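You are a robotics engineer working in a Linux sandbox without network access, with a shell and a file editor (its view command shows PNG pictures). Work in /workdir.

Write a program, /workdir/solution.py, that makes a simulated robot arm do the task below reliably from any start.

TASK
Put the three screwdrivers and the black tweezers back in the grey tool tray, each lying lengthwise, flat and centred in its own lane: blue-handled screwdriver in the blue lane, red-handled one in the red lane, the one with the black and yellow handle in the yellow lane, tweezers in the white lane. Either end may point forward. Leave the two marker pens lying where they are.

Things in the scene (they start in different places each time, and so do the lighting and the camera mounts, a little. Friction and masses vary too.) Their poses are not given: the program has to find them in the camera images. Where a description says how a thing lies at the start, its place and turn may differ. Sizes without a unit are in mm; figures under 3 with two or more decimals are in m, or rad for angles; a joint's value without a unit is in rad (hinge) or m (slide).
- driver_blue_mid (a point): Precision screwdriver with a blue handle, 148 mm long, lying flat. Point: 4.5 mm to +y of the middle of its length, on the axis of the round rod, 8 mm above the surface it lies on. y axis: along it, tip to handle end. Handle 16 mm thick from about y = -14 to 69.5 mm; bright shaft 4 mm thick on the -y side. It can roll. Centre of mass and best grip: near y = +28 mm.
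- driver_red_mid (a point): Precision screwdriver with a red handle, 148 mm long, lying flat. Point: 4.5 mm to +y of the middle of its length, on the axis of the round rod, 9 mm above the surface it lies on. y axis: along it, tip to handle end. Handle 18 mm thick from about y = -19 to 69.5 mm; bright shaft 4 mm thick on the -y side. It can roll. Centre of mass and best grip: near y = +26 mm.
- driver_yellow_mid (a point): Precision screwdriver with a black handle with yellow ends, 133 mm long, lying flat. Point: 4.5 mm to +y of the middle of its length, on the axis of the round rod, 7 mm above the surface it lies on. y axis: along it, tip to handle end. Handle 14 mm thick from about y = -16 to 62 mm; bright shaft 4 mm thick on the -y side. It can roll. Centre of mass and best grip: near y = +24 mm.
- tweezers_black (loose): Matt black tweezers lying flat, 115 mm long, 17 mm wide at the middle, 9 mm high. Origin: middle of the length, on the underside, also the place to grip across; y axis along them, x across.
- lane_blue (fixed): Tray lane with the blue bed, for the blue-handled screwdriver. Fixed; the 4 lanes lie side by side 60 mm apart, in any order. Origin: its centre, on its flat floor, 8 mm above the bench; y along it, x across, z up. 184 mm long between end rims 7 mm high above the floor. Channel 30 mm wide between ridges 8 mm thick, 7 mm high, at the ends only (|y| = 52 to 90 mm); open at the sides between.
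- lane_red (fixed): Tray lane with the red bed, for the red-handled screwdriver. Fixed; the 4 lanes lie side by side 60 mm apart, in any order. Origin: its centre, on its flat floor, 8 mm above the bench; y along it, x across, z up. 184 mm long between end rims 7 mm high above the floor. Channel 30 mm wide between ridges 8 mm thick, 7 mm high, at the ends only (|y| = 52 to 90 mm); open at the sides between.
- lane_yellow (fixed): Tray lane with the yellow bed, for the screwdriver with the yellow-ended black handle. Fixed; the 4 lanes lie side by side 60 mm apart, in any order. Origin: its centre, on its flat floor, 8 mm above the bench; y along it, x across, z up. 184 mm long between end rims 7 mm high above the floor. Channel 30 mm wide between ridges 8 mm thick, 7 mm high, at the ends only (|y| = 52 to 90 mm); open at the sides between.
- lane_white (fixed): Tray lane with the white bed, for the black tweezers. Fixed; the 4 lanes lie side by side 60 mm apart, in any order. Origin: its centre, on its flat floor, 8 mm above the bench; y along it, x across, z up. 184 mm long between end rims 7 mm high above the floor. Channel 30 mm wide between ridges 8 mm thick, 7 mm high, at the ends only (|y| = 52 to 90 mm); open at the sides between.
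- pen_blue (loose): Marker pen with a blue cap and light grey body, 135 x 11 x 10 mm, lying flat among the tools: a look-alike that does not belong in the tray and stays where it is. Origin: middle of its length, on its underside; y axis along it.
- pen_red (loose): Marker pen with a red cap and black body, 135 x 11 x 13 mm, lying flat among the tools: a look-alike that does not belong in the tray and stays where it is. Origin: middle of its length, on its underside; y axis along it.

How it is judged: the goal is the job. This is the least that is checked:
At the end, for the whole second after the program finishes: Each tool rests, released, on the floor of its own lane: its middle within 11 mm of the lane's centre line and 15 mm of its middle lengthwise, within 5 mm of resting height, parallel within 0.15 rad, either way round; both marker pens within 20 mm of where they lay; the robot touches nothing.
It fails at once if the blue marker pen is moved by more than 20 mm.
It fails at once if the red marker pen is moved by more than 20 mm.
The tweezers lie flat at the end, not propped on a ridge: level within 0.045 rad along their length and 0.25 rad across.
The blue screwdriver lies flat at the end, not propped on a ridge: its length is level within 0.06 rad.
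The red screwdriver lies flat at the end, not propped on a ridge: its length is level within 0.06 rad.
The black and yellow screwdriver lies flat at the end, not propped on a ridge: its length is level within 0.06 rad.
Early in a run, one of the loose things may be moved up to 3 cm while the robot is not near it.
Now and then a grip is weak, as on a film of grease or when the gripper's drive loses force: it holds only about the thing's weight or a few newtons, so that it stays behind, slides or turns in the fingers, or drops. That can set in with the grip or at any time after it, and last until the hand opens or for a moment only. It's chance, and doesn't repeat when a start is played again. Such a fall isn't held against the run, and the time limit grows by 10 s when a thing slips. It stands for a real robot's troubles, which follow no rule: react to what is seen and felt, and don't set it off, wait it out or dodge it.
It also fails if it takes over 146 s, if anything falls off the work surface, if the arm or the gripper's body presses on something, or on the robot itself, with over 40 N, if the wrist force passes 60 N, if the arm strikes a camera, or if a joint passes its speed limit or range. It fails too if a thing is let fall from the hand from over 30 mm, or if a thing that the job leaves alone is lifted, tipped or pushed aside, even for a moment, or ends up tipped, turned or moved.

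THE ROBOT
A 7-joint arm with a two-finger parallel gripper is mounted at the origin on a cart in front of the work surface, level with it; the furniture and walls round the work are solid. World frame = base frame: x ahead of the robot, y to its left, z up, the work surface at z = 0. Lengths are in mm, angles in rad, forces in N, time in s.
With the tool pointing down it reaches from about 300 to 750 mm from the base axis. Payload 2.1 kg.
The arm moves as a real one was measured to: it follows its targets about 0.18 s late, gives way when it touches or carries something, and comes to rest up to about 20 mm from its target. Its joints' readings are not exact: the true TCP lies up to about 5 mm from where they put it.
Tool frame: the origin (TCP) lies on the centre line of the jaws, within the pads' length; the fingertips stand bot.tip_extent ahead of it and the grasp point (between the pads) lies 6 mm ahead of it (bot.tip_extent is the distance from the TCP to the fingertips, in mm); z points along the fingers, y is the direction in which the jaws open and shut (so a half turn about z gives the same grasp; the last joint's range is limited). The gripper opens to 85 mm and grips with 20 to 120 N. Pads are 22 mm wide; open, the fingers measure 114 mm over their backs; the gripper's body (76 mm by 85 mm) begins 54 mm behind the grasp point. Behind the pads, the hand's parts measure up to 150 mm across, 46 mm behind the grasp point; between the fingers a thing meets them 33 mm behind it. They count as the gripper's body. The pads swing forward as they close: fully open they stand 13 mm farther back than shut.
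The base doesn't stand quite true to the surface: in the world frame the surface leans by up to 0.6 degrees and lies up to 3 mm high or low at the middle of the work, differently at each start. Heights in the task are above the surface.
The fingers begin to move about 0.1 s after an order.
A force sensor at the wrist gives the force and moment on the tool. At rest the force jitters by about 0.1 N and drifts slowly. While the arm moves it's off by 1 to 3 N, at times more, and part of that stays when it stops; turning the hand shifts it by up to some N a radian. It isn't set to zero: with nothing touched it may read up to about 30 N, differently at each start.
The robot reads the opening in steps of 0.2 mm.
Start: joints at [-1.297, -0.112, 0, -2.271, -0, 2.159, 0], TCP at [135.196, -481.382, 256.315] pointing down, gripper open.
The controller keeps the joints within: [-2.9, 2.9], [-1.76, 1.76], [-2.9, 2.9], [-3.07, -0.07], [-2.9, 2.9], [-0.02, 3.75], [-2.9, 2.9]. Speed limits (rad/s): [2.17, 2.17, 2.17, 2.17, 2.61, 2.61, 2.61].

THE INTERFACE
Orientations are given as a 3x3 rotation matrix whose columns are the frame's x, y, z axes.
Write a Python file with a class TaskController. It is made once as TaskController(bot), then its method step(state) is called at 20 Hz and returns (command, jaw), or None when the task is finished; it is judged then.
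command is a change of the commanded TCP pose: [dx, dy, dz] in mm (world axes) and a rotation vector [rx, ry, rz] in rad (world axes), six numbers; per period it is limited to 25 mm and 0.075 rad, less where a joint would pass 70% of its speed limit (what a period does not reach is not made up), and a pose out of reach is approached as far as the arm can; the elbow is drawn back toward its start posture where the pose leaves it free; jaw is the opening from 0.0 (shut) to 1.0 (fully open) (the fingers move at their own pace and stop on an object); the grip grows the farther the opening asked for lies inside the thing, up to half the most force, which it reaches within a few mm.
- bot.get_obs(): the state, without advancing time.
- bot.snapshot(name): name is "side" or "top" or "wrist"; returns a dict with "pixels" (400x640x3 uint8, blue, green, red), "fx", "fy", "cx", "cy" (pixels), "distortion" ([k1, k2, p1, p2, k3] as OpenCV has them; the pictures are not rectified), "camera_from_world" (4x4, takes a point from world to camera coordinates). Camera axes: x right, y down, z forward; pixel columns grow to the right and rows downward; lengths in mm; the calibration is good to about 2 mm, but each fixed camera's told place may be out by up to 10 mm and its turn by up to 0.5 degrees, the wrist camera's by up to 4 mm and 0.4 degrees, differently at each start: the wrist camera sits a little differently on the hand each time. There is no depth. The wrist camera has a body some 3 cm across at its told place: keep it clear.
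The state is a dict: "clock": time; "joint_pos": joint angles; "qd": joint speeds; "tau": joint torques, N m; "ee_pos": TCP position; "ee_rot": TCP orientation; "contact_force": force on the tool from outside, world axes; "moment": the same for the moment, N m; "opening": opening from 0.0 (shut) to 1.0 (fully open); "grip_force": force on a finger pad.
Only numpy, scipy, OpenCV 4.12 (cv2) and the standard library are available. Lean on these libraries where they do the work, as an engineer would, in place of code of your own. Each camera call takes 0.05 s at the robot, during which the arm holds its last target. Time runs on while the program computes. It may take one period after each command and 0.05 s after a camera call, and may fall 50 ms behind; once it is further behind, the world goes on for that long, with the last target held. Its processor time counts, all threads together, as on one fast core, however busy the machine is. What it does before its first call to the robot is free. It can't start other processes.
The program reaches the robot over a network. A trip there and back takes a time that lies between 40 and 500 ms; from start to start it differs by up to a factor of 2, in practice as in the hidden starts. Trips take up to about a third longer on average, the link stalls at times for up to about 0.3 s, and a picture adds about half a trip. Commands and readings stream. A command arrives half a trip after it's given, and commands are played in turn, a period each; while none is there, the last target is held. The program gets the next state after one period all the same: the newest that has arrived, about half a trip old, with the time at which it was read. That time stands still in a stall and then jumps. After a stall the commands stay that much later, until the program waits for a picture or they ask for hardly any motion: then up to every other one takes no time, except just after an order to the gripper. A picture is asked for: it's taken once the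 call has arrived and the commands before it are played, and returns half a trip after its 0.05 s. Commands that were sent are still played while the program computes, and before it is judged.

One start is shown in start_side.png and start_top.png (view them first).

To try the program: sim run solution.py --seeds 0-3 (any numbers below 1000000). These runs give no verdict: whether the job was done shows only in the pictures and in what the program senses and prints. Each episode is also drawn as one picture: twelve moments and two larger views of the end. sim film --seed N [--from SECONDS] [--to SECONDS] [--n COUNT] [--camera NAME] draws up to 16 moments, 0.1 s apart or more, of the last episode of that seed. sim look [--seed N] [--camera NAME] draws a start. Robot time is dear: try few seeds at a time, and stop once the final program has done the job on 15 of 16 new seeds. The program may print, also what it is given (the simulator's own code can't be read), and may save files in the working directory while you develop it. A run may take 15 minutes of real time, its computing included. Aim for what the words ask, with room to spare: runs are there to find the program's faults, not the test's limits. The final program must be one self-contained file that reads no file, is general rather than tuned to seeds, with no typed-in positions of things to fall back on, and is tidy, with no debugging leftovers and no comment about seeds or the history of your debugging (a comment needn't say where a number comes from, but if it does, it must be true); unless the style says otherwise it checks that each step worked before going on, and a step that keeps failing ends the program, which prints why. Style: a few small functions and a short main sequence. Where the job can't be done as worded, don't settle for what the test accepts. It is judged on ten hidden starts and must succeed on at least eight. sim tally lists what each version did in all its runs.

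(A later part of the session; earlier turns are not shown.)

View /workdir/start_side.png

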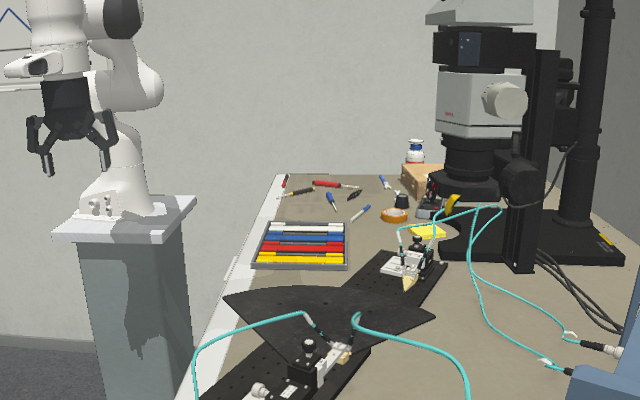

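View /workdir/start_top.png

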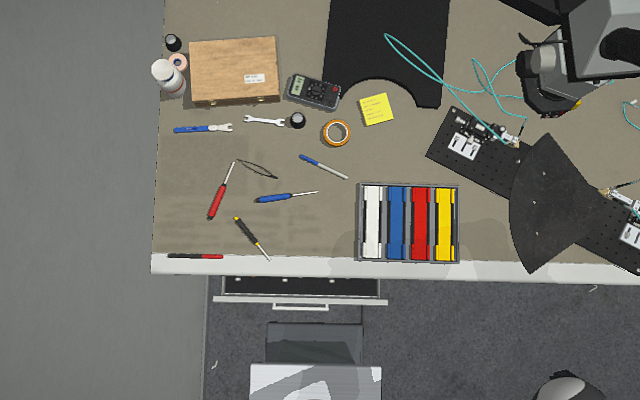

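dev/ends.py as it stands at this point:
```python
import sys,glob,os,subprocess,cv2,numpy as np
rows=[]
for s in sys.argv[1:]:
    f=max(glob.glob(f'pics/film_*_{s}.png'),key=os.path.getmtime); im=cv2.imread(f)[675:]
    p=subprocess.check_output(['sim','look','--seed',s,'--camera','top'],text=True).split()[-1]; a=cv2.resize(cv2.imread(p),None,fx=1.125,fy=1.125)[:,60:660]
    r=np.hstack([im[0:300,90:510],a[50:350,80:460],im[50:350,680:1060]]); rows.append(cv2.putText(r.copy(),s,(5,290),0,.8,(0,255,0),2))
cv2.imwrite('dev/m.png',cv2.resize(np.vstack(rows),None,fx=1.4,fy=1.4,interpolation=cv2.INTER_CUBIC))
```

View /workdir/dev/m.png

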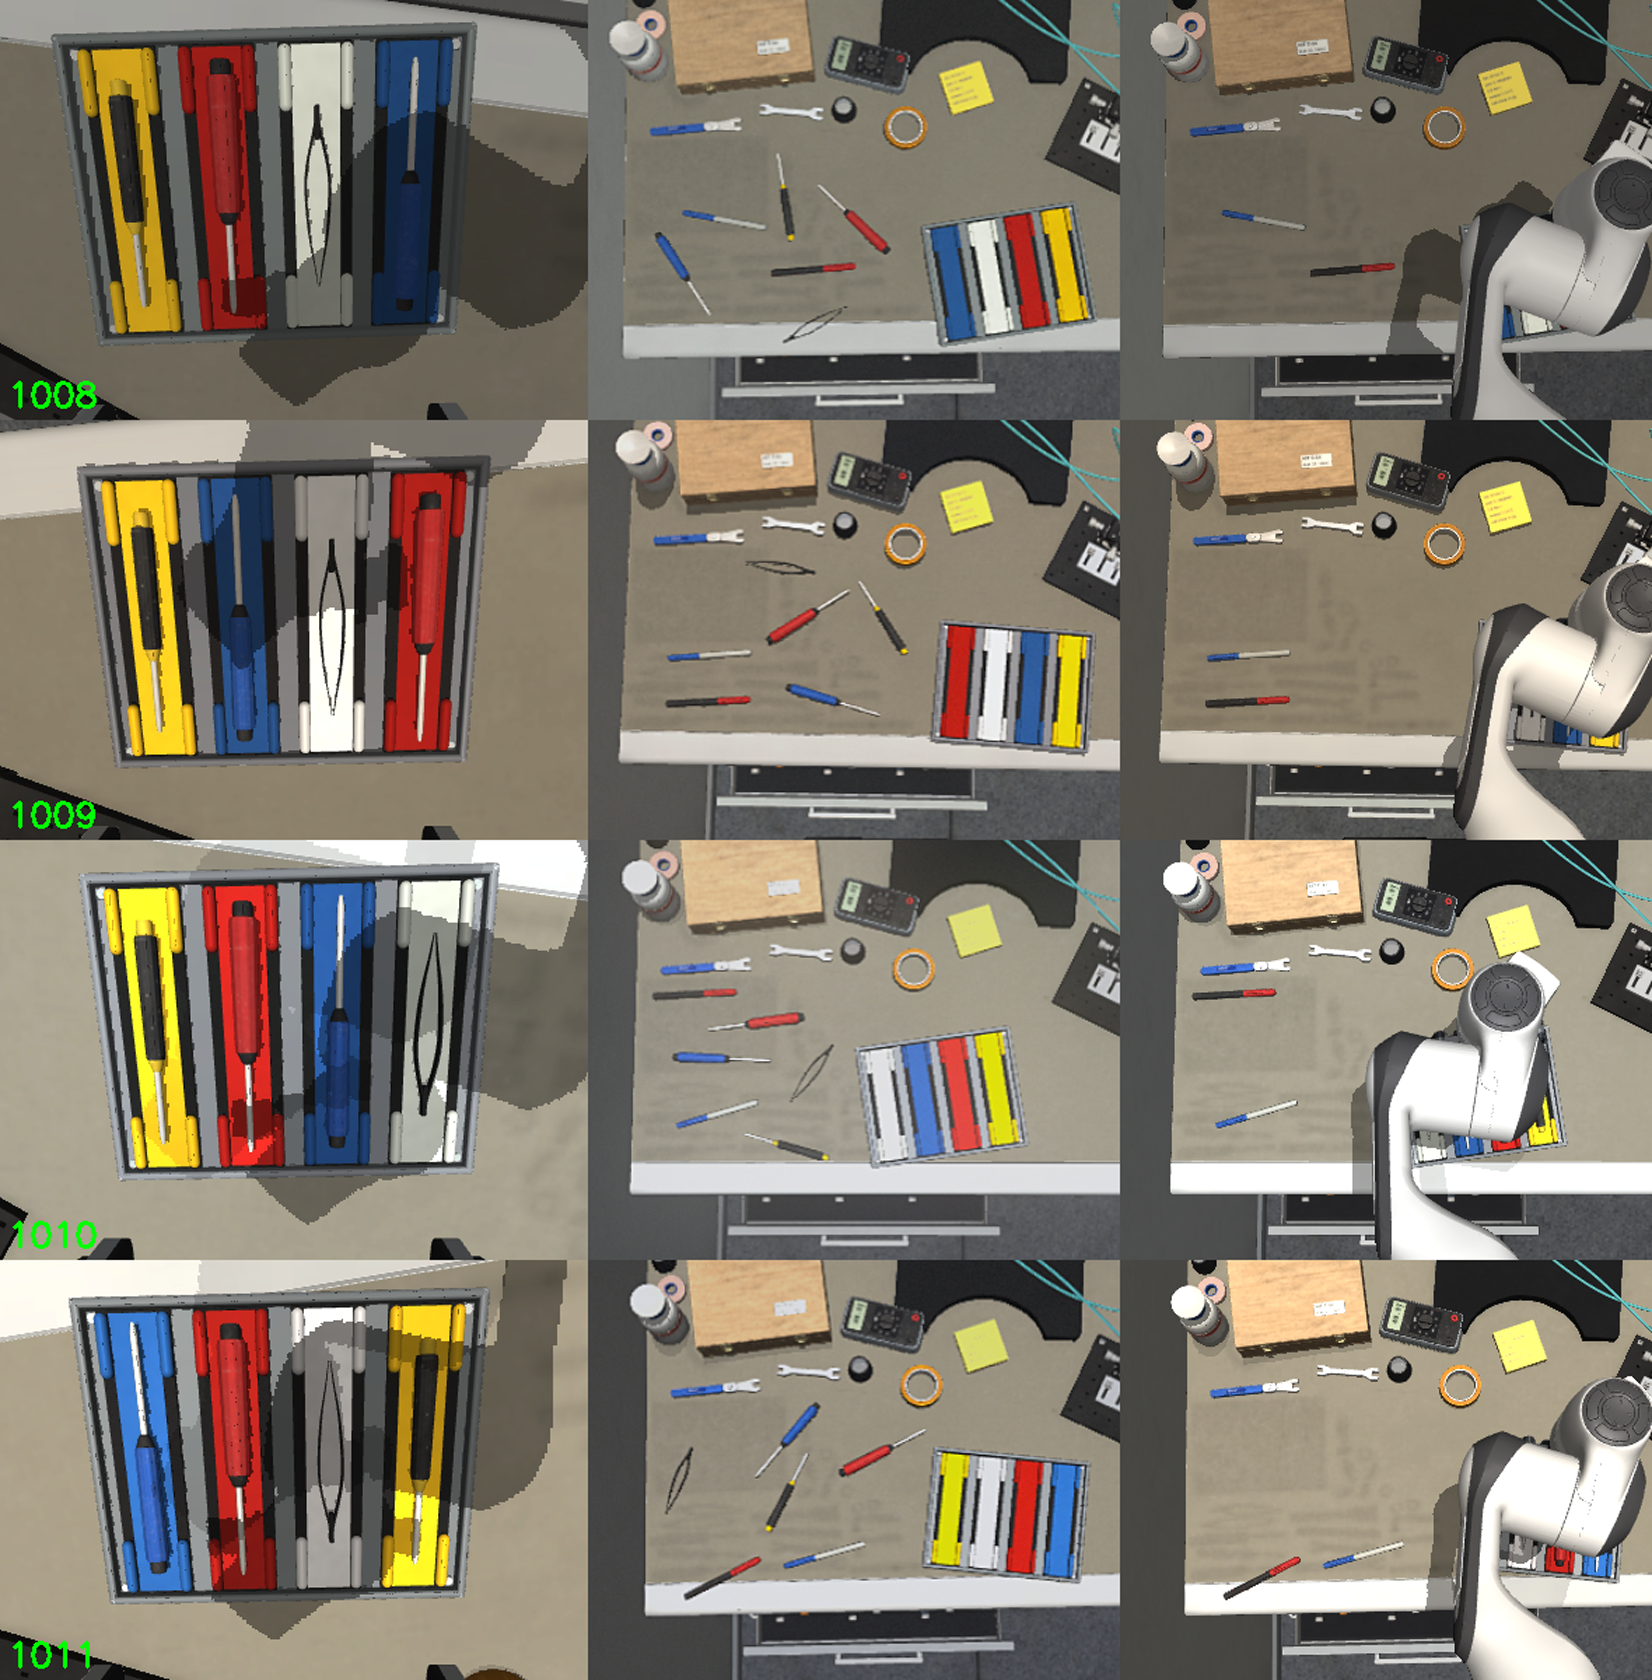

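```bash
cd /workdir && md5sum solution.py && sim run solution.py --seeds 1012-1015; python3 dev/ends.py 1012 1013 1014 1015
```

```text
22fe8230f520be3b58ee22abc066f9f1  solution.py
seed 1012: ran (83.07 s, 2.48 s of it while the program computed)
  peaks (forces smoothed over 0.04 s; joint_speed as a share of its limit): {'wrist_N': 9.13, 'joint_speed': 0.5}
  printed:
    All four tools lie in their lanes.
seed 1013: ran (98.28 s, 2.42 s of it while the program computed)
  peaks (forces smoothed over 0.04 s; joint_speed as a share of its limit): {'wrist_N': 9.37, 'joint_speed': 0.4}
  printed:
    blue screwdriver: the grip is weak.
    All four tools lie in their lanes.
seed 1014: ran (82.28 s, 2.43 s of it while the program computed)
  peaks (forces smoothed over 0.04 s; joint_speed as a share of its limit): {'wrist_N': 13.27, 'joint_speed': 0.41}
  printed:
    All four tools lie in their lanes.
seed 1015: ran (97.42 s, 2.38 s of it while the program computed)
  peaks (forces smoothed over 0.04 s; joint_speed as a share of its limit): {'wrist_N': 11.56, 'joint_speed': 0.42}
  printed:
    tweezers: the grip is weak.
    All four tools lie in their lanes.
seed 1012 drawn, picture: /workdir/pics/film_51_1012.png
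seed 1013 drawn, picture: /workdir/pics/film_51_1013.png
seed 1014 drawn, picture: /workdir/pics/film_51_1014.png
seed 1015 drawn, picture: /workdir/pics/film_51_1015.png
4 run
```

View /workdir/dev/m.png

```bash
cd /workdir && sim tally; grep -n -i -E "dbg|debug|seed|open\(|imwrite|pickle|todo" solution.py; wc -l solution.py; cat solution.py | head -380
```

```bash
cd /workdir && sed -n '381,$p' solution.py
```

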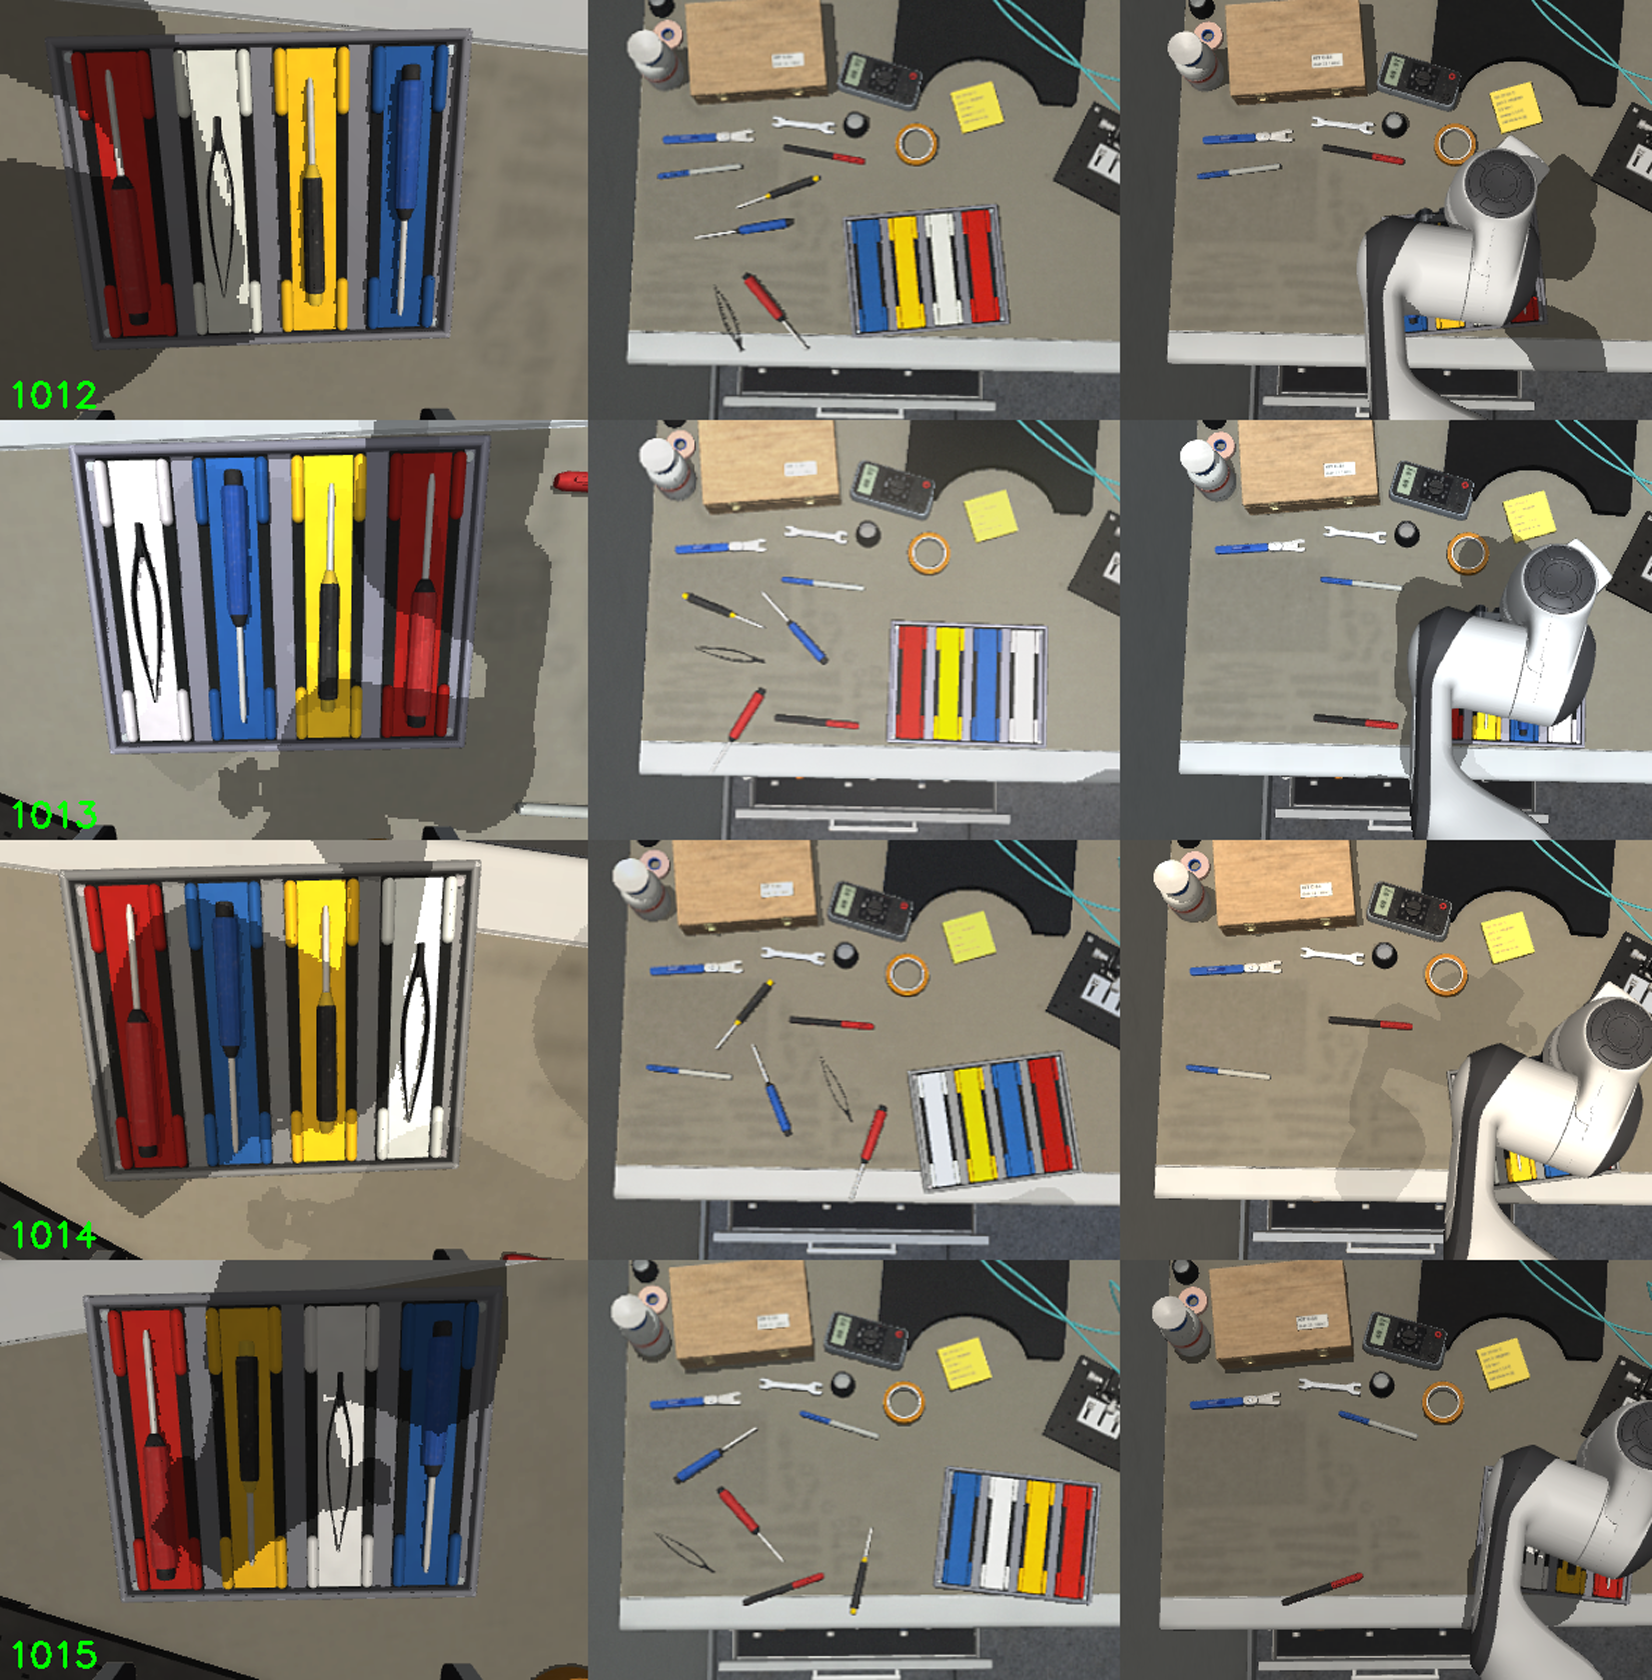

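```text
version 1, dev/p0.py: 1 runs, on seeds 0; peak wrist force 0 N, highest fall 0 mm, largest shift of a thing to be left alone 0 mm
version 2, dev/p1.py: 1 runs, on seeds 0; peak wrist force 15 N, highest fall 0 mm, largest shift of a thing to be left alone 0 mm
version 3, dev/p2.py: 8 runs, on seeds 0-7; peak wrist force 0 N, highest fall 0 mm, largest shift of a thing to be left alone 0 mm
version 4, dev/run.py: 1 runs, on seeds 0; peak wrist force 10 N, highest fall 0 mm, largest shift of a thing to be left alone 0 mm
version 5, dev/run.py: 1 runs, on seeds 0; peak wrist force 12 N, highest fall 0 mm, largest shift of a thing to be left alone 0 mm
version 6, dev/run.py: 4 runs, on seeds 19-22; peak wrist force 12 N, highest fall 0 mm, largest shift of a thing to be left alone 0 mm
version 7, dev/run.py: 4 runs, on seeds 23-26; peak wrist force 0 N, highest fall 0 mm, largest shift of a thing to be left alone 0 mm
version 8, dev/run.py: 4 runs, on seeds 23-26; peak wrist force 13 N, highest fall 0 mm, largest shift of a thing to be left alone 3 mm
version 9, dev/run.py: 4 runs, on seeds 43,52,74,86; peak wrist force 18 N, highest fall 26 mm, largest shift of a thing to be left alone 0 mm
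version 10, dev/run.py: 4 runs, on seeds 43,78,88-89; peak wrist force 17 N, highest fall 0 mm, largest shift of a thing to be left alone 0 mm
version 11, dev/run_drop.py: 3 runs, on seeds 3,71,88; peak wrist force 17 N, highest fall 28 mm, largest shift of a thing to be left alone 0 mm
version 12, solution.py as it stands: 16 runs, on seeds 1000-1015; peak wrist force 15 N, highest fall 0 mm, largest shift of a thing to be left alone 0 mm
547:            todo = sorted(TOOLS, key=self.carry_order)
549:                while todo:
550:                    yield from self.put_away(todo.pop(0), len(todo))
551:                todo = yield from self.inspect_tray()
552:                if not todo:
555:            raise Failure("not seen in its lane at the end: " + ", ".join(tool.name for tool in todo))
718 solution.py
"""Put three screwdrivers and the tweezers into their lanes of the tool tray.

The top camera says roughly where things are, the wrist camera measures them, and heights
are found by touch. Points on the bench are complex numbers x + iy, in mm. In a thing's own
frame the real axis runs along it (tip to handle end) and the imaginary axis across it.
"""
from collections import deque, namedtuple

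import cv2
import numpy as np
from scipy.optimize import least_squares
from scipy.spatial.transform import Rotation

PERIOD = 0.05
FULL_OPENING = 85.0
REACH, LOOK_REACH = 780.0, 740.0
BENCH_FRONT_X, WALL_Y = 360.0, 418.0  # the room: the bench's front edge and the wall at its left end
WALL_ZONE = 125.0  # nearer the wall than this the hand leans, to keep forearm and gripper off it
LANE_PITCH, LANE_FLOOR, RIDGE_HEIGHT = 60.0, 8.0, 11.0
TRAY_RIM = (96.0, 122.0)  # from the tray's middle, along the lanes and across them
BED_SIZE = (46.0, 181.0)
SURVEY_HEIGHT, LOOK_HEIGHT, CARRY_HEIGHT = 220.0, 120.0, 45.0  # of the fingertips
MAX_SHIFT, MAX_TURN = 24.0, 0.074  # per period
MAX_TRIM = np.array([20, 20, 0, 0.16])
FINGERTIP_ROW = 250  # in the wrist camera's picture
TOUCH_FORCE, BUMP_FORCE = 2.5, 7.0  # where a surface is expected, and above that
FIRM_GRIP = 20.0
ATTEMPTS = 5
TIME_LIMIT, SECONDS_PER_TOOL = 146.0, 20.0

Pose = namedtuple("Pose", "at angle")
Part = namedtuple("Part", "look inside around unseen", defaults=[0])  # unseen: its score if it does not show
Thing = namedtuple("Thing", "name parts min_score length width height grip lane")


class Failure(Exception):
    """A step did not work."""


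# ------------------------------------------------------------------ geometry and models

def to_world(pose, local):
    return pose.at + np.exp(1j * pose.angle) * local


def to_local(pose, point):
    return (point - pose.at) * np.exp(-1j * pose.angle)


def either_way(angle, near=0.0):
    """The direction of the same line that is closest to `near`."""
    return near + (angle - near + np.pi / 2) % np.pi - np.pi / 2


def tray_pose(lanes):
    return Pose(np.mean([lane.at for lane in lanes.values()]), lanes["red"].angle)


def rows(start, stop, offsets, count):
    """Points in lengthwise rows, at the given offsets on both sides of the axis."""
    across = np.unique(np.r_[offsets, np.negative(offsets)])
    return (np.linspace(start, stop, count)[:, None] + 1j * across).ravel()


def bar(look, start, stop, width):
    """A rod-shaped part: points that have this look, and points round it that have not."""
    half, count = width / 2, int(np.clip((stop - start) / 8, 3, 10))
    return Part(look, rows(start + 1.5, stop - 1.5, [0, half - 1.5], count),
                np.r_[rows(start, stop, [half + 2.5], count), rows(start - 2, stop + 2, [0, half / 2], 2)],
                0.3 if look == "bright" else 0)  # a bright part does not show on white


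def screwdriver(name, lane, body, ends, span, width, grip):
    """A handle of look `body` over `span`, with a conical collar and a cap of look `ends`."""
    start, stop = span
    cap = bar(ends, stop, stop + 9, 0.7 * width)
    cone = start - np.array([1.5, 3.5, 5.5, 1.5 + 3.5j, 3.5 + 2j])
    by_cone = start - np.array([8.5, 8.5 + 3j, 6.5 + 5j, 4 + 7j, -2, -2 + 3j])
    parts = [bar(body, start, stop, width),
             Part(ends, np.r_[cone, cone.conj(), cap.inside], np.r_[by_cone, by_cone.conj(), cap.around]),
             bar("bright", -stop - 9, start - 7, 4)]
    return Thing(name, parts, 0.5, 2 * (stop + 9), width, width, grip, lane)


def tweezers():
    """Two thin bowed blades with nothing between or beside them, joined at one end."""
    along = np.linspace(-54, 56, 16)
    blade = along + 1j * np.interp(along, [-57, -40, -20, 0, 10, 20, 35, 42], [0.5, 4, 7, 8, 7.8, 6, 2.5, 1])
    around = np.r_[blade + 6j, blade[::2] + 12j, rows(-25, 18, [0], 6), -61, 61]
    parts = [Part("line", blade, around), Part("line", blade.conj(), around.conj()),
             Part("dark", rows(39, 56, [0], 10), np.r_[rows(59, 67, [0], 5), rows(20, 28, [0], 3)], 0.5)]
    return Thing("tweezers", parts, 0.67, 115, 17, 9, 0, "white")


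def pen(name, cap, body):
    barrel = bar(body, -67, 16, 11)._replace(inside=rows(-65, 14, [3.5], 10))
    return Thing(name, [bar(cap, 16, 67, 11), barrel], 0.55, 135, 11, 11, 42, None)


TOOLS = [screwdriver("blue screwdriver", "blue", "blue", "dark", (-7, 69.5), 16, 28),
         screwdriver("red screwdriver", "red", "red", "dark", (-11, 69.5), 18, 26),
         screwdriver("yellow screwdriver", "yellow", "dark", "yellow", (-15, 62), 14, 24),
         tweezers()]
PENS = [pen("blue pen", "blue", "bright"), pen("red pen", "red", "dark")]


# ------------------------------------------------------------------------------ vision

def intrinsics(shot):
    return np.array([[shot["fx"], 0, shot["cx"]], [0, shot["fy"], shot["cy"]], [0, 0, 1]])


def ramp(value, zero, one):
    return np.clip((value - zero) / (one - zero), 0, 1)


class Plan:
    """A picture redrawn from straight above, on the plane at height z, and sorted into looks."""

    def __init__(self, shot, centre, z, half=200 + 200j, scale=1.0, lanes=None):
        self.corner, self.scale = centre - half, scale
        plane = np.array([[scale, 0, self.corner.real], [0, scale, self.corner.imag], [0, 0, z], [0, 0, 1]])
        maps = cv2.initUndistortRectifyMap(
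            intrinsics(shot), shot["distortion"], np.linalg.inv(shot["camera_from_world"][:3] @ plane),
            np.eye(3), (int(2 * half.real / scale), int(2 * half.imag / scale)), cv2.CV_32FC1)
        self.image = cv2.remap(shot["pixels"], *maps, cv2.INTER_LINEAR, borderMode=cv2.BORDER_REPLICATE)
        visible = cv2.remap(shot["visible"], *maps, cv2.INTER_NEAREST).astype(np.float32)
        self.looks = {look: strength * visible for look, strength in self.classify().items()}
        # What is hidden, or is explained by the empty tray, is only weak evidence for a thing.
        self.novel, self.support = {}, {}
        for look, strength in self.looks.items():
            self.novel[look] = strength * (1 - self.tray_mask(look, lanes or {}))
            weight = {"dark": 0.25, "bright": 0.25, "line": 0.45}.get(look, 0.6)
            self.support[look] = self.novel[look] + weight * (strength - self.novel[look]) + 0.2 * (1 - visible)

    def classify(self):
        """How strongly each pixel has each look. All are ratios, so exposure and broad shadows cancel."""
        def background(image, operation, size):
            return cv2.morphologyEx(image, operation, np.ones((int(size / self.scale) | 1,) * 2, np.uint8))

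        blue, green, red = cv2.split(self.image.astype(np.float32) + 5)
        high, low = cv2.max(cv2.max(blue, green), red), cv2.min(cv2.min(blue, green), red)
        grey = ramp((high - low) / (high + 30), 0.5, 0.3)
        return {"red": ramp((red - cv2.max(green, blue)) / high, 0.25, 0.5),
                "blue": ramp((blue - red) / high, 0.22, 0.45),
                "yellow": ramp((cv2.min(red, green) - blue) / high, 0.28, 0.5),
                "dark": grey * ramp(high / background(high, cv2.MORPH_CLOSE, 31), 0.75, 0.4),
                "line": ramp(high / background(high, cv2.MORPH_CLOSE, 9), 0.92, 0.7),
                "bright": grey * ramp(low / background(low, cv2.MORPH_OPEN, 15), 1.1, 1.4)}

    def tray_mask(self, look, lanes):
        """Where the empty tray itself has this look."""
        def box(pose, length, low, high):
            corners = to_world(pose, np.array([-1, 1, 1, -1]) * length + 1j * np.array([low, low, high, high]))
            corners = (corners - self.corner) / self.scale
            return np.c_[corners.real, corners.imag].round().astype(np.int32)

        mask = np.zeros(self.image.shape[:2], np.float32)
        for colour, lane in lanes.items():
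            bands = {colour: (94, 0, 26), "dark": (55, 13, 25), "line": (100, 13, 25), "bright": (100, 21, 40)}
            if look in bands:
                length, inner, outer = bands[look]
                for side in (-1, 1):
                    cv2.fillConvexPoly(mask, box(lane, length, side * inner, side * outer), 1)
        if lanes and look in ("dark", "line"):
            rim = box(tray_pose(lanes), TRAY_RIM[0], -TRAY_RIM[1], TRAY_RIM[1])
            cv2.polylines(mask, [rim], True, 1, round(12 / self.scale))
        return mask

    def mean(self, image, poses, points):
        """The mean of `image` over local `points`, for each of an array of poses."""
        at, turn = (poses.at - self.corner) / self.scale, np.exp(1j * poses.angle) / self.scale
        local = np.float32([points.real, points.imag, np.ones(len(points))])
        u, v = np.float32([turn.real, -turn.imag, at.real]).T, np.float32([turn.imag, turn.real, at.imag]).T
        return np.concatenate([cv2.remap(image, u[i:i + 4000] @ local, v[i:i + 4000] @ local,
                                         cv2.INTER_LINEAR).mean(axis=1) for i in range(0, len(at), 4000)])

    def score(self, parts, poses):
        """How well the parts show at each pose, from 0 to 1."""
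        total, alive = np.ones(len(poses.at)), np.arange(len(poses.at))
        for part in parts:
            if len(alive):
                some = Pose(poses.at[alive], poses.angle[alive])
                contrast = (self.mean(self.support[part.look], some, part.inside)
                            - self.mean(self.novel[part.look], some, part.around))
                contrast = part.unseen + (1 - part.unseen) * contrast
                total[alive] *= np.where(contrast > 0.12, contrast, 0)
                alive = alive[contrast > 0.12]
        return total ** (1 / len(parts))

    def refine(self, parts, pose):
        """The best (score, pose) close to a pose."""
        along, across, turn = np.mgrid[-4:5, -2:3, -3:4].reshape(3, -1)
        for step in (1.5, 0.7, 0.3):
            poses = Pose(to_world(pose, step * (along + 1j * across)), pose.angle + step * turn / 70)
            scores = self.score(parts, poses)
            best = scores >= 0.995 * scores.max()
            pose = Pose(poses.at[best].mean(), poses.angle[best].mean())
        return scores.max(), pose

    def search(self, thing, near=0j, radius=REACH):
        """The likeliest (score, pose) pairs of a thing within reach, best first."""
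        seen = self.looks[thing.parts[0].look]
        if thing.parts[0].look == "line":  # hollow where it is gripped
            seen = cv2.dilate(seen, np.ones((int(thing.width / self.scale),) * 2, np.uint8))
        stride = round(3 / self.scale)
        v, u = np.nonzero(seen[::stride, ::stride] > 0.5)
        grips = self.corner + self.scale * stride * (u + 1j * v)
        grips = grips[(abs(grips - near) < radius) & (abs(grips) < REACH) & (grips.real > BENCH_FRONT_X)]
        grips, angles = (grid.ravel() for grid in np.meshgrid(grips, np.radians(np.arange(0, 360, 4))))
        poses = Pose(grips - thing.grip * np.exp(1j * angles), angles)
        scores, found = self.score(thing.parts, poses), []
        while len(found) < 8 and scores.any():
            best = scores.argmax()
            found.append(self.refine(thing.parts, Pose(poses.at[best], angles[best])))
            scores[(abs(grips - grips[best]) < 15) & (np.cos(angles - angles[best]) > 0.95)] = 0
        return sorted(found, key=lambda pair: -pair[0])

    def find(self, thing, near, radius, full_lanes=()):
        """The thing's pose, outside lanes that other tools fill, or None if it is not seen well enough."""
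        for score, pose in self.search(thing, near, radius):
            offsets = [to_local(lane, pose.at) for lane in full_lanes]
            if score > thing.min_score and not any(abs(off.real) < 90 and abs(off.imag) < 15 for off in offsets):
                return pose
        return None


def overhead(shot, lanes=None):
    """The top camera's picture of all the bench that is within reach."""
    low, high = complex(BENCH_FRONT_X - 60, -REACH), complex(REACH + 60, WALL_Y + 40)
    return Plan(shot, (low + high) / 2, LANE_FLOOR, (high - low) / 2, 2.0, lanes)


def distinct(found):
    """The poses of the best few finds that lie at different places."""
    poses = []
    for _, pose in found:
        if all(abs(pose.at - other.at) > 70 for other in poses):
            poses.append(pose)
    return poses[:3]


def find_bed(plan, colour):
    """The patch of this colour that is most nearly a bed's size. Glare pales it, so several levels are tried."""
    look = cv2.morphologyEx(plan.looks[colour], cv2.MORPH_CLOSE, np.ones((3, 3), np.uint8))
    boxes = [cv2.minAreaRect(outline) for level in (0.6, 0.3, 0.05) for outline in
             cv2.findContours(np.uint8(look > level), cv2.RETR_EXTERNAL, cv2.CHAIN_APPROX_SIMPLE)[0]]
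    misfits = [np.linalg.norm(plan.scale * np.sort(size) - BED_SIZE) for _, size, _ in boxes]
    if min(misfits, default=np.inf) > 18:
        raise Failure(f"the {colour} lane is not to be seen")
    centre, size, degrees = boxes[np.argmin(misfits)]
    angle = np.radians(degrees + 90 * (size[0] < size[1]))
    return Pose(plan.corner + plan.scale * complex(*centre), either_way(angle))


def find_beds(plan):
    return {colour: find_bed(plan, colour) for colour in ("red", "blue", "yellow")}


def find_lanes(plan):
    """The four lanes' poses: three by their colour, the white one by the black edges of its bed."""
    beds = find_beds(plan)
    slots = {colour: round(to_local(beds["red"], bed.at).imag / LANE_PITCH) for colour, bed in beds.items()}
    taken = list(slots.values())
    step, origin = np.polyfit(taken, [bed.at for bed in beds.values()], 1)
    angle = np.mean([either_way(bed.angle, beds["red"].angle) for bed in beds.values()])
    free = np.setdiff1d(np.arange(max(taken) - 3, min(taken) + 4), taken)
    if not len(free):
        raise Failure("the coloured lanes do not make up a tray")
    free = np.add.outer(free, np.arange(-6, 7, 2) / LANE_PITCH).ravel()
    places = Pose(origin + free * step, np.full(len(free), angle))
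    edges, bed = (plan.mean(plan.looks["dark"], places, rows(-45, 45, across, 15)) for across in ([19], [0, 8]))
    if (edges - bed).max() < 0.2:
        raise Failure("the white lane is not to be seen")
    slots["white"] = round(free[(edges - bed).argmax()])
    middle = np.mean(list(slots.values()))
    tray = Pose(origin + middle * step, angle)
    return {colour: Pose(to_world(tray, 1j * LANE_PITCH * (slot - middle)), angle) for colour, slot in slots.items()}


def mount_error(shot, state, tip_extent):
    """The shift, in camera axes, that puts the open fingertips where the wrist camera sees them."""
    pad = np.ones((70, 50), np.float32)
    cv2.fillPoly(pad, [np.int32([[29, 10], [35, 10], [37, 46], [28, 69], [0, 69], [0, 56]])], 0)
    image = np.log(shot["pixels"].max(axis=2) + np.float32(10))
    shifts = []
    for side, shape, corner in ((1, pad, (35.5, 9.5)), (-1, pad[:, ::-1].copy(), (13.5, 9.5))):
        tip = state["ee_pos"] + state["ee_rot"] @ [-7.5, side * FULL_OPENING / 2, tip_extent - 13]
        tip = shot["camera_from_world"][:3] @ np.r_[tip, 1]
        told = (intrinsics(shot) @ tip)[:2] / tip[2] - corner
        u, v = told.astype(int) - 22
        match = cv2.matchTemplate(image[v:v + 114, u:u + 94], shape, cv2.TM_CCOEFF_NORMED)
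        shifts.append((np.add(cv2.minMaxLoc(match)[3], (u, v)) - told) * tip[2] / shot["fx"])
    if np.linalg.norm(shifts[0] - shifts[1]) > 6:
        print("The fingertips were not recognised: using the wrist camera's place as told.")
        return np.zeros(3)
    return np.r_[np.mean(shifts, axis=0), 0]


def turned(shot, turn):
    """A wrist picture's camera pose, with the hand turned about its fingertips by a rotation vector."""
    fix = np.eye(4)
    fix[:3, :3] = cv2.Rodrigues(turn)[0]
    fix[:3, 3] = shot["tips"] - fix[:3, :3] @ shot["tips"]
    return fix @ shot["camera_from_world"]


def aim_error(shots, centre):
    """The turn of the hand, and the bench's height, that make wrist pictures of the tray agree."""
    rays = []
    for shot in shots:
        beds = find_beds(Plan(shot, centre, RIDGE_HEIGHT)).values()
        rays.append(np.array([[bed.at.real, bed.at.imag, RIDGE_HEIGHT, 1] for bed in beds])
                    @ shot["camera_from_world"][:3].T)

    def disagreement(unknown):
        places = []
        for shot, ray in zip(shots, rays):
            camera = np.linalg.inv(turned(shot, unknown[:3]))
            ray = ray @ camera[:3, :3].T
            places.append(camera[:2, 3] + ray[:, :2] * (unknown[3] + RIDGE_HEIGHT - camera[2, 3]) / ray[:, 2:])
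        return (places - np.mean(places, axis=0)).ravel()

    fit = least_squares(disagreement, np.zeros(4))
    if abs(fit.fun).max() > 4:
        raise Failure("the wrist camera's views of the tray do not agree")
    return fit.x[:3], fit.x[3]


def beside_hand(shape, opening):
    """The pixels of a wrist picture that the hand does not cover."""
    v, u = np.ogrid[:shape[0], :shape[1]]
    outward = abs(u - 312) - 1.15 * opening
    return np.uint8(v < FINGERTIP_ROW + np.interp(outward, [-7, -6, 24, 50, 110, 245], [102, -14, -14, 22, 35, 130]))


# ------------------------------------------------------------------------------ motion

class Arm:
    """Moves the hand, pointing down. Its place is (x, y, height, yaw) of the fingertips.

    Its lean is the angle by which its top is tipped along (real) and across (imaginary) its yaw.
    Methods that take time are generators that yield one (command, jaw) each period.
    """

    def __init__(self, bot):
        self.bot, self.state = bot, bot.get_obs()
        self.mount = mount_error(bot.snapshot("wrist"), self.state, bot.tip_extent)
        self.aim, self.yaw_error = np.zeros(3), 0.0
        self.home, self.goal, self.lean = self.pose, self.place, 0j
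        self.sent = self.state["ee_pos"], Rotation.from_matrix(self.state["ee_rot"])
        self.trim = np.zeros(4)  # added to the goal, against friction and sag
        self.jaw = FULL_OPENING

    @property
    def place(self):
        axes = self.state["ee_rot"]
        yaw = np.arctan2(axes[0, 1], -axes[1, 1]) + self.yaw_error
        return np.r_[self.state["ee_pos"] + self.bot.tip_extent * axes[:, 2], yaw]

    @property
    def pose(self):
        x, y, _, yaw = self.place
        return Pose(complex(x, y), yaw)

    @property
    def height(self):
        return self.place[2]

    @property
    def opening(self):
        return self.state["opening"] * FULL_OPENING

    @property
    def holding(self):
        return self.jaw == 0 and self.opening > 0.5

    def correct_aim(self, turn, shot):
        """From now on allow for the hand being turned by `turn`, given in the shot's camera axes."""
        self.aim, self.yaw_error = turn, -turn @ shot["camera_from_world"][:3, 2]
```

```text

    def tick(self):
        *tips, yaw = self.goal + self.trim
        axes = Rotation.from_euler("ZXY", [yaw - self.yaw_error, np.pi - self.lean.imag, -self.lean.real])
        position, rotation = self.sent
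        shift, turn = tips - axes.apply([0, 0, self.bot.tip_extent]) - position, (axes * rotation.inv()).as_rotvec()
        change = np.r_[shift, turn] / max(1, np.linalg.norm(shift) / MAX_SHIFT, np.linalg.norm(turn) / MAX_TURN)
        self.sent = position + change[:3], Rotation.from_rotvec(change[3:]) * rotation
        yield change, self.jaw / FULL_OPENING

    def wait(self, seconds, until=lambda: False):
        end = self.state["clock"] + seconds
        while self.state["clock"] < end and not until():
            yield from self.tick()

    def move(self, pose, height, speed=230.0, check=lambda: None, lean=0j):
        """Go smoothly along a straight line; with `pose` None, straight up or down."""
        start, old_trim, old_lean = self.goal.copy(), self.trim, self.lean
        if pose is None:
            at, yaw, trim, lean = complex(*start[:2]), start[3], old_trim, old_lean
        else:  # only the outward part of the trim holds at another place
            at, yaw = pose
            trim = old_trim[:2] @ start[:2] / np.hypot(*start[:2]) * np.array([at.real, at.imag, 0, 0]) / abs(at)
        way = np.array([at.real, at.imag, height, yaw]) - start
        wrist_turn = way[3] - np.angle(at / complex(*start[:2]))
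        seconds = 0.3 + max(np.linalg.norm(way[:3]) / speed, abs(way[3]) / 0.85, abs(wrist_turn) / 1.0,
                            abs(lean - old_lean) / 0.25)
        for share in (1 - np.cos(np.linspace(0, np.pi, round(seconds / PERIOD) + 1)[1:])) / 2:
            self.goal = start + share * way
            self.trim, self.lean = old_trim + share * (trim - old_trim), old_lean + share * (lean - old_lean)
            yield from self.tick()
            check()

    def settle(self):
        """Wait until the hand has come to rest."""
        yield from self.wait(0.2)
        for _ in range(20):
            before = np.r_[self.place, self.opening]
            yield from self.wait(0.12)
            if np.all(abs(np.r_[self.place, self.opening] - before) < [0.5, 0.5, 0.5, 0.003, 1]):
                return

    def touch_down(self, floor, check=lambda: None):
        """Sink, keeping on the goal's vertical, until something pushes back near height `floor`."""
        forces = deque([self.state["contact_force"][2]], maxlen=60)
        started, pushes = self.state["clock"], 0
        while pushes < 3:
            error = self.goal - self.place
            if self.height < floor - 15 or self.state["clock"] > started + 8:
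                raise Failure("the hand did not get down to the surface")
            if self.state["clock"] > started + 0.4:
                nudge = 0.075 * np.clip(error, -MAX_TRIM / 4, MAX_TRIM / 4)
                self.trim = np.clip(self.trim + nudge, -MAX_TRIM, MAX_TRIM)
            off_line = abs(to_local(self.pose, complex(*self.goal[:2])).imag) > 2.5 or abs(error[3]) > 0.04
            if self.height > floor + 45:
                self.goal[2] -= 35 * PERIOD
            elif not (off_line and floor + 20 < self.height < floor + 35):
                self.goal[2] -= 18 * PERIOD
            yield from self.tick()
            check()
            forces.append(self.state["contact_force"][2])
            limit = TOUCH_FORCE if self.height < floor + 18 else BUMP_FORCE
            pushes = pushes + 1 if forces[-1] - np.median(forces) > limit or error[2] < -45 else 0
        self.goal[2] = self.height

    def set_jaws(self, width):
        """Move the fingers and wait until they have stopped."""
        self.jaw, before = width, self.opening
        yield from self.wait(1.5, lambda: abs(self.opening - before) > 1)
        while abs(self.opening - before) > 0.5:
            before = self.opening
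            yield from self.wait(0.12)

    def close_on(self, width):
        """Shut the fingers from a touch. Leaning sideways, the hand sinks as the lower finger comes in."""
        rest, sink = self.goal[2], abs(self.lean.imag) * (self.jaw - width) / 2
        if sink > 0.8:
            self.goal[2] = rest - sink - 4
            for jaw in np.linspace(self.jaw, width, 20):
                self.jaw = jaw
                yield from self.tick()
        self.goal[2] = rest - sink + 1.5  # takes the load off the fingertips
        yield from self.set_jaws(0)

    def photo(self, camera="wrist"):
        yield from self.settle()
        shot = self.bot.snapshot(camera)
        self.state = self.bot.get_obs()
        shot["visible"] = np.ones(shot["pixels"].shape[:2], np.uint8)
        if camera == "wrist":
            shot["camera_from_world"][:3, 3] += self.mount
            shot["tips"] = shot["camera_from_world"][:3] @ np.r_[self.place[:3], 1]
            shot["camera_from_world"] = turned(shot, self.aim)
            shot["visible"] = beside_hand(shot["pixels"].shape, self.opening)
        return shot


# -------------------------------------------------------------------------------- task

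def in_lane(tool, pose, lane):
    """Whether the tool is centred, and so well within the channel that it cannot be up on a ridge."""
    middle, ends = to_local(lane, pose.at), to_local(lane, to_world(pose, tool.length * np.array([-0.5, 0.5])))
    return abs(middle.real) < 8 and abs(middle.imag) < 6 and abs(ends.imag).max() < 8 and np.ptp(ends.imag) < 10


def on_tray(point, lanes):
    off = to_local(tray_pose(lanes), point)
    return abs(off.real) < TRAY_RIM[0] and abs(off.imag) < TRAY_RIM[1]


def lean_from_wall(hand):
    """Away from the wall, and somewhat forward so that the forearm does not swing round toward it."""
    gap, gaps = WALL_Y - hand.at.imag, [35, 45, 55, 75, 100, WALL_ZONE]
    forward = np.interp(gap, gaps, [0.25, 0.22, 0.18, 0.05, 0, 0])
    away = np.interp(gap, gaps, [0.42, 0.35, 0.29, 0.18, 0.08, 0])
    return complex(forward, -away) * np.exp(-1j * hand.angle)


def obstacles(plan, tool, pose, lanes):
    """Points along the tray's ridges and rims and along the things that lie near the tool."""
    end, side = TRAY_RIM
    points = [to_world(lane, np.r_[rows(56, 86, [19], 7), rows(-86, -56, [19], 7)]) for lane in lanes.values()]
    points.append(to_world(tray_pose(lanes), np.r_[rows(-end, end, [side], 40), 1j * rows(-side, side, [end], 50)]))
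    for other in PENS + TOOLS:
        for score, place in plan.search(other, pose.at, 160) if other is not tool else []:
            body = to_world(place, other.grip)
            off = to_local(pose, body)
            is_tool = abs(off.real) < tool.length / 2 and abs(off.imag) < 6
            is_lane = other.lane is None and on_tray(body, lanes)
            if score > other.min_score and not is_tool and not is_lane:
                points.append(to_world(place, rows(-other.length / 2, other.length / 2, [0], 30)))
                break
    return np.concatenate(points)


def choose_grip(tool, pose, points):
    """Where along the tool to grip and how wide to open, so that the fingers miss the points."""
    local = to_local(pose, points)

    def merit(choice):
        along, width = choice
        gap = np.maximum(abs(local.real - along) - 11, abs(local.imag) - width / 2 - 9)
        return min(gap.min(), 10) - 0.2 * abs(along - tool.grip) + 0.3 * width

    return max(((tool.grip + shift, tool.width + spare) for shift in range(-32, 33, 4) for spare in (16, 12, 8)),
               key=merit)


class TaskController:
    def __init__(self, bot):
        cv2.setNumThreads(1)
        self.arm = Arm(bot)
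        self.lanes, self.top_lanes = {}, {}  # colour: pose, by the wrist camera and by the top camera
        self.guesses = {}  # tool name: poses at which to look for it, likeliest first
        self.filled = set()  # colours of the lanes that hold their tool
        self.bench = 0.0  # the bench's height under the tray
        self.script = self.run()

    def step(self, state):
        self.arm.state = state
        return next(self.script, None)

    def run(self):
        try:
            yield from self.survey(TOOLS)
            yield from self.measure_tray()
            todo = sorted(TOOLS, key=self.carry_order)
            for _ in range(3):
                while todo:
                    yield from self.put_away(todo.pop(0), len(todo))
                todo = yield from self.inspect_tray()
                if not todo:
                    print("All four tools lie in their lanes.")
                    return
            raise Failure("not seen in its lane at the end: " + ", ".join(tool.name for tool in todo))
        except Failure as failure:
            print(f"Stopped: {failure}.")

    def put_away(self, tool, tools_after):
        plan, pose = yield from self.locate(tool)
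        attempt = 0
        while not in_lane(tool, pose, self.lanes[tool.lane]):
            attempt += 1
            if attempt > ATTEMPTS:
                raise Failure(f"the {tool.name} could not be put away in {ATTEMPTS} tries")
            try:
                held = yield from self.pick(tool, pose, plan)
                time_left = TIME_LIMIT - self.arm.state["clock"] - SECONDS_PER_TOOL * tools_after
                held = yield from self.check_seat(tool, held, attempt <= 2 and time_left > 2 * SECONDS_PER_TOOL)
                yield from self.place(tool, held)
            except Failure as failure:
                print(f"{tool.name}: {failure}.")
                yield from self.recover(tool)
            plan, pose = yield from self.locate(tool)
        self.filled.add(tool.lane)

    def carry_order(self, tool):
        """Farthest lane first, so that no tool is carried over another in the tray."""
        heap = np.mean([poses[0].at for poses in self.guesses.values() if poses])
        return -abs(self.lanes[tool.lane].at - heap)

    def floor(self, point):
        return self.bench + LANE_FLOOR * on_tray(point, self.lanes)

    def survey(self, tools):
        """With the arm out of the way, find the tray and the tools roughly."""
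        shot = yield from self.arm.photo("top")
        self.top_lanes = self.top_lanes or find_lanes(overhead(shot))
        plan = overhead(shot, self.top_lanes)
        self.guesses.update({tool.name: distinct(plan.search(tool)) for tool in tools})

    def view_tray(self, lanes, aside=0, height=SURVEY_HEIGHT):
        tray = tray_pose(lanes)
        self.arm.jaw = FULL_OPENING
        yield from self.arm.move(Pose(to_world(tray, 42 + 1j * aside), tray.angle), height)
        return (yield from self.arm.photo())

    def measure_tray(self):
        """Three views of the tray give the lanes, the bench's height and the error in the hand's aim."""
        shots, lanes, centre = [], self.top_lanes, tray_pose(self.top_lanes).at
        for aside, height in ((-60, SURVEY_HEIGHT + 120), (-80, SURVEY_HEIGHT), (80, SURVEY_HEIGHT)):
            shots.append((yield from self.view_tray(lanes, aside, height)))
            lanes = find_lanes(Plan(shots[-1], centre, RIDGE_HEIGHT))
        turn, self.bench = aim_error(shots, centre)
        self.arm.correct_aim(turn, shots[-1])
        shots[-1]["camera_from_world"] = turned(shots[-1], turn)
        self.lanes = find_lanes(Plan(shots[-1], centre, self.bench + RIDGE_HEIGHT))

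    def inspect_tray(self):
        """The tools that are not seen lying properly in their lanes."""
        shot, wrong = (yield from self.view_tray(self.lanes)), []
        for tool in TOOLS:
            lane = self.lanes[tool.lane]
            plan = Plan(shot, lane.at, self.floor(lane.at) + tool.height / 2, lanes=self.lanes)
            pose = plan.find(tool, lane.at, 50)
            if pose is None or not in_lane(tool, pose, lane):
                wrong.append(tool)
        return wrong

    def look(self, tool, guess):
        """Measure the tool from straight above it. Returns (plan, pose), or None if it is not there."""
        seen = None
        for _ in range(2):
            yaw = either_way(guess.angle, np.angle(guess.at))  # keeps the last joint well within range
            at = to_world(Pose(guess.at, yaw), 30)
            at = complex(at.real, min(at.imag, WALL_Y - WALL_ZONE))
            yield from self.arm.move(Pose(at * min(1, LOOK_REACH / abs(at)), yaw), self.bench + LOOK_HEIGHT)
            self.arm.jaw = FULL_OPENING
            shot = yield from self.arm.photo()
            plan = Plan(shot, guess.at, self.floor(guess.at) + tool.height / 2, lanes=self.lanes)
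            pose = plan.find(tool, guess.at, 180, [self.lanes[colour] for colour in self.filled - {tool.lane}])
            if pose is None:
                break
            seen, self.guesses[tool.name] = (plan, pose), [pose]
            if abs(pose.at - guess.at) < 45 and abs(either_way(pose.angle - guess.angle)) < 0.5:
                break
            guess = pose
        return seen

    def locate(self, tool):
        """Look where the tool should be; failing that, clear the view and ask the top camera."""
        for again in (False, True):
            if again:
                yield from self.arm.move(self.arm.home, SURVEY_HEIGHT)
                yield from self.survey([tool])
            for guess in self.guesses[tool.name]:
                seen = yield from self.look(tool, guess)
                if seen:
                    return seen
        raise Failure(f"the {tool.name} cannot be found")

    def pick(self, tool, pose, plan):
        """Grip the tool and lift it. Returns its pose in the hand."""
        arm = self.arm
        along, arm.jaw = choose_grip(tool, pose, obstacles(plan, tool, pose, self.lanes))
        hand = Pose(to_world(pose, along), either_way(pose.angle, 0.8 * np.angle(pose.at) + 0.2 * arm.goal[3]))
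        floor, lean = self.floor(hand.at), lean_from_wall(hand)
        if abs(lean.imag) > 0.15:  # the wider the jaws, the higher the upper finger stands
            arm.jaw = min(arm.jaw, tool.width + 10)
        yield from arm.move(hand, floor + 70, speed=150, lean=lean)
        yield from arm.touch_down(floor)
        if arm.height > floor + 12 + 25 * abs(lean):
            raise Failure("the fingers landed on something")
        yield from arm.close_on(tool.width)
        if not arm.holding or arm.opening > tool.width + 5:
            raise Failure("the fingers did not close on it")
        # Leaning far over, the upper finger passes above the tweezers' far blade and takes the near one.
        aside = -np.sign(lean.imag) * (tool.width - arm.opening) / 2 if arm.opening < 3 else 0
        held = Pose(complex(to_local(arm.pose, pose.at).real, aside), pose.angle - hand.angle)
        yield from arm.move(None, arm.height + CARRY_HEIGHT, 80, lambda: self.check_held(tool, held))
        return held

    def check_held(self, tool, held):
        """Make sure the tool is still between the fingers, and keep track of where it would fall."""
        if not self.arm.holding:
            raise Failure("it slipped out of the fingers")
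        hand = self.arm.pose
        self.guesses[tool.name] = [Pose(to_world(hand, held.at), hand.angle + held.angle)]

    def check_seat(self, tool, held, may_regrip):
        """Before carrying, see how the tool sits in the fingers. Returns its pose in the hand."""
        shot = yield from self.arm.photo()
        self.check_held(tool, held)
        shot["visible"][FINGERTIP_ROW:] = 0  # the far end is seen too obliquely to be measured
        expected = self.guesses[tool.name][0]
        height = self.arm.height + tool.height / 2 - 15 * abs(self.arm.lean)
        score, pose = Plan(shot, expected.at, height, 110 + 110j, lanes=self.lanes).refine(tool.parts, expected)
        shift = to_local(self.arm.pose, pose.at).real - held.at.real
        seated = score > 0.3 and abs(shift) < 8
        if may_regrip and self.arm.state["grip_force"] < FIRM_GRIP:
            raise Failure("the grip is weak")
        if may_regrip and not seated:
            raise Failure("it has shifted in the fingers")
        return Pose(held.at + shift * seated, held.angle)

    def place(self, tool, held):
        """Carry the tool over its lane, set it down and let go."""
        arm, lane = self.arm, self.lanes[tool.lane]
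        hand = Pose(to_world(lane, -held.at), lane.angle)
        yield from arm.move(hand, self.bench + CARRY_HEIGHT + 5, 180, lambda: self.check_held(tool, held),
                            lean=complex(arm.lean.real))  # the lean along the tool keeps it level
        yield from arm.wait(0.3)
        yield from arm.touch_down(self.floor(lane.at), lambda: self.check_held(tool, held))
        yield from self.release()

    def release(self):
        yield from self.arm.set_jaws(self.arm.opening + (14 if self.arm.opening > 3 else 5))
        yield from self.arm.move(None, self.bench + CARRY_HEIGHT, 100)

    def recover(self, tool):
        """Get the hand empty and clear of the bench."""
        arm = self.arm
        yield from arm.wait(0.3)
        if arm.holding:
            yield from arm.touch_down(self.floor(arm.pose.at))
            yield from self.release()
        yield from arm.move(None, self.bench + CARRY_HEIGHT + 10, 100)
        arm.jaw = tool.width + 16
```

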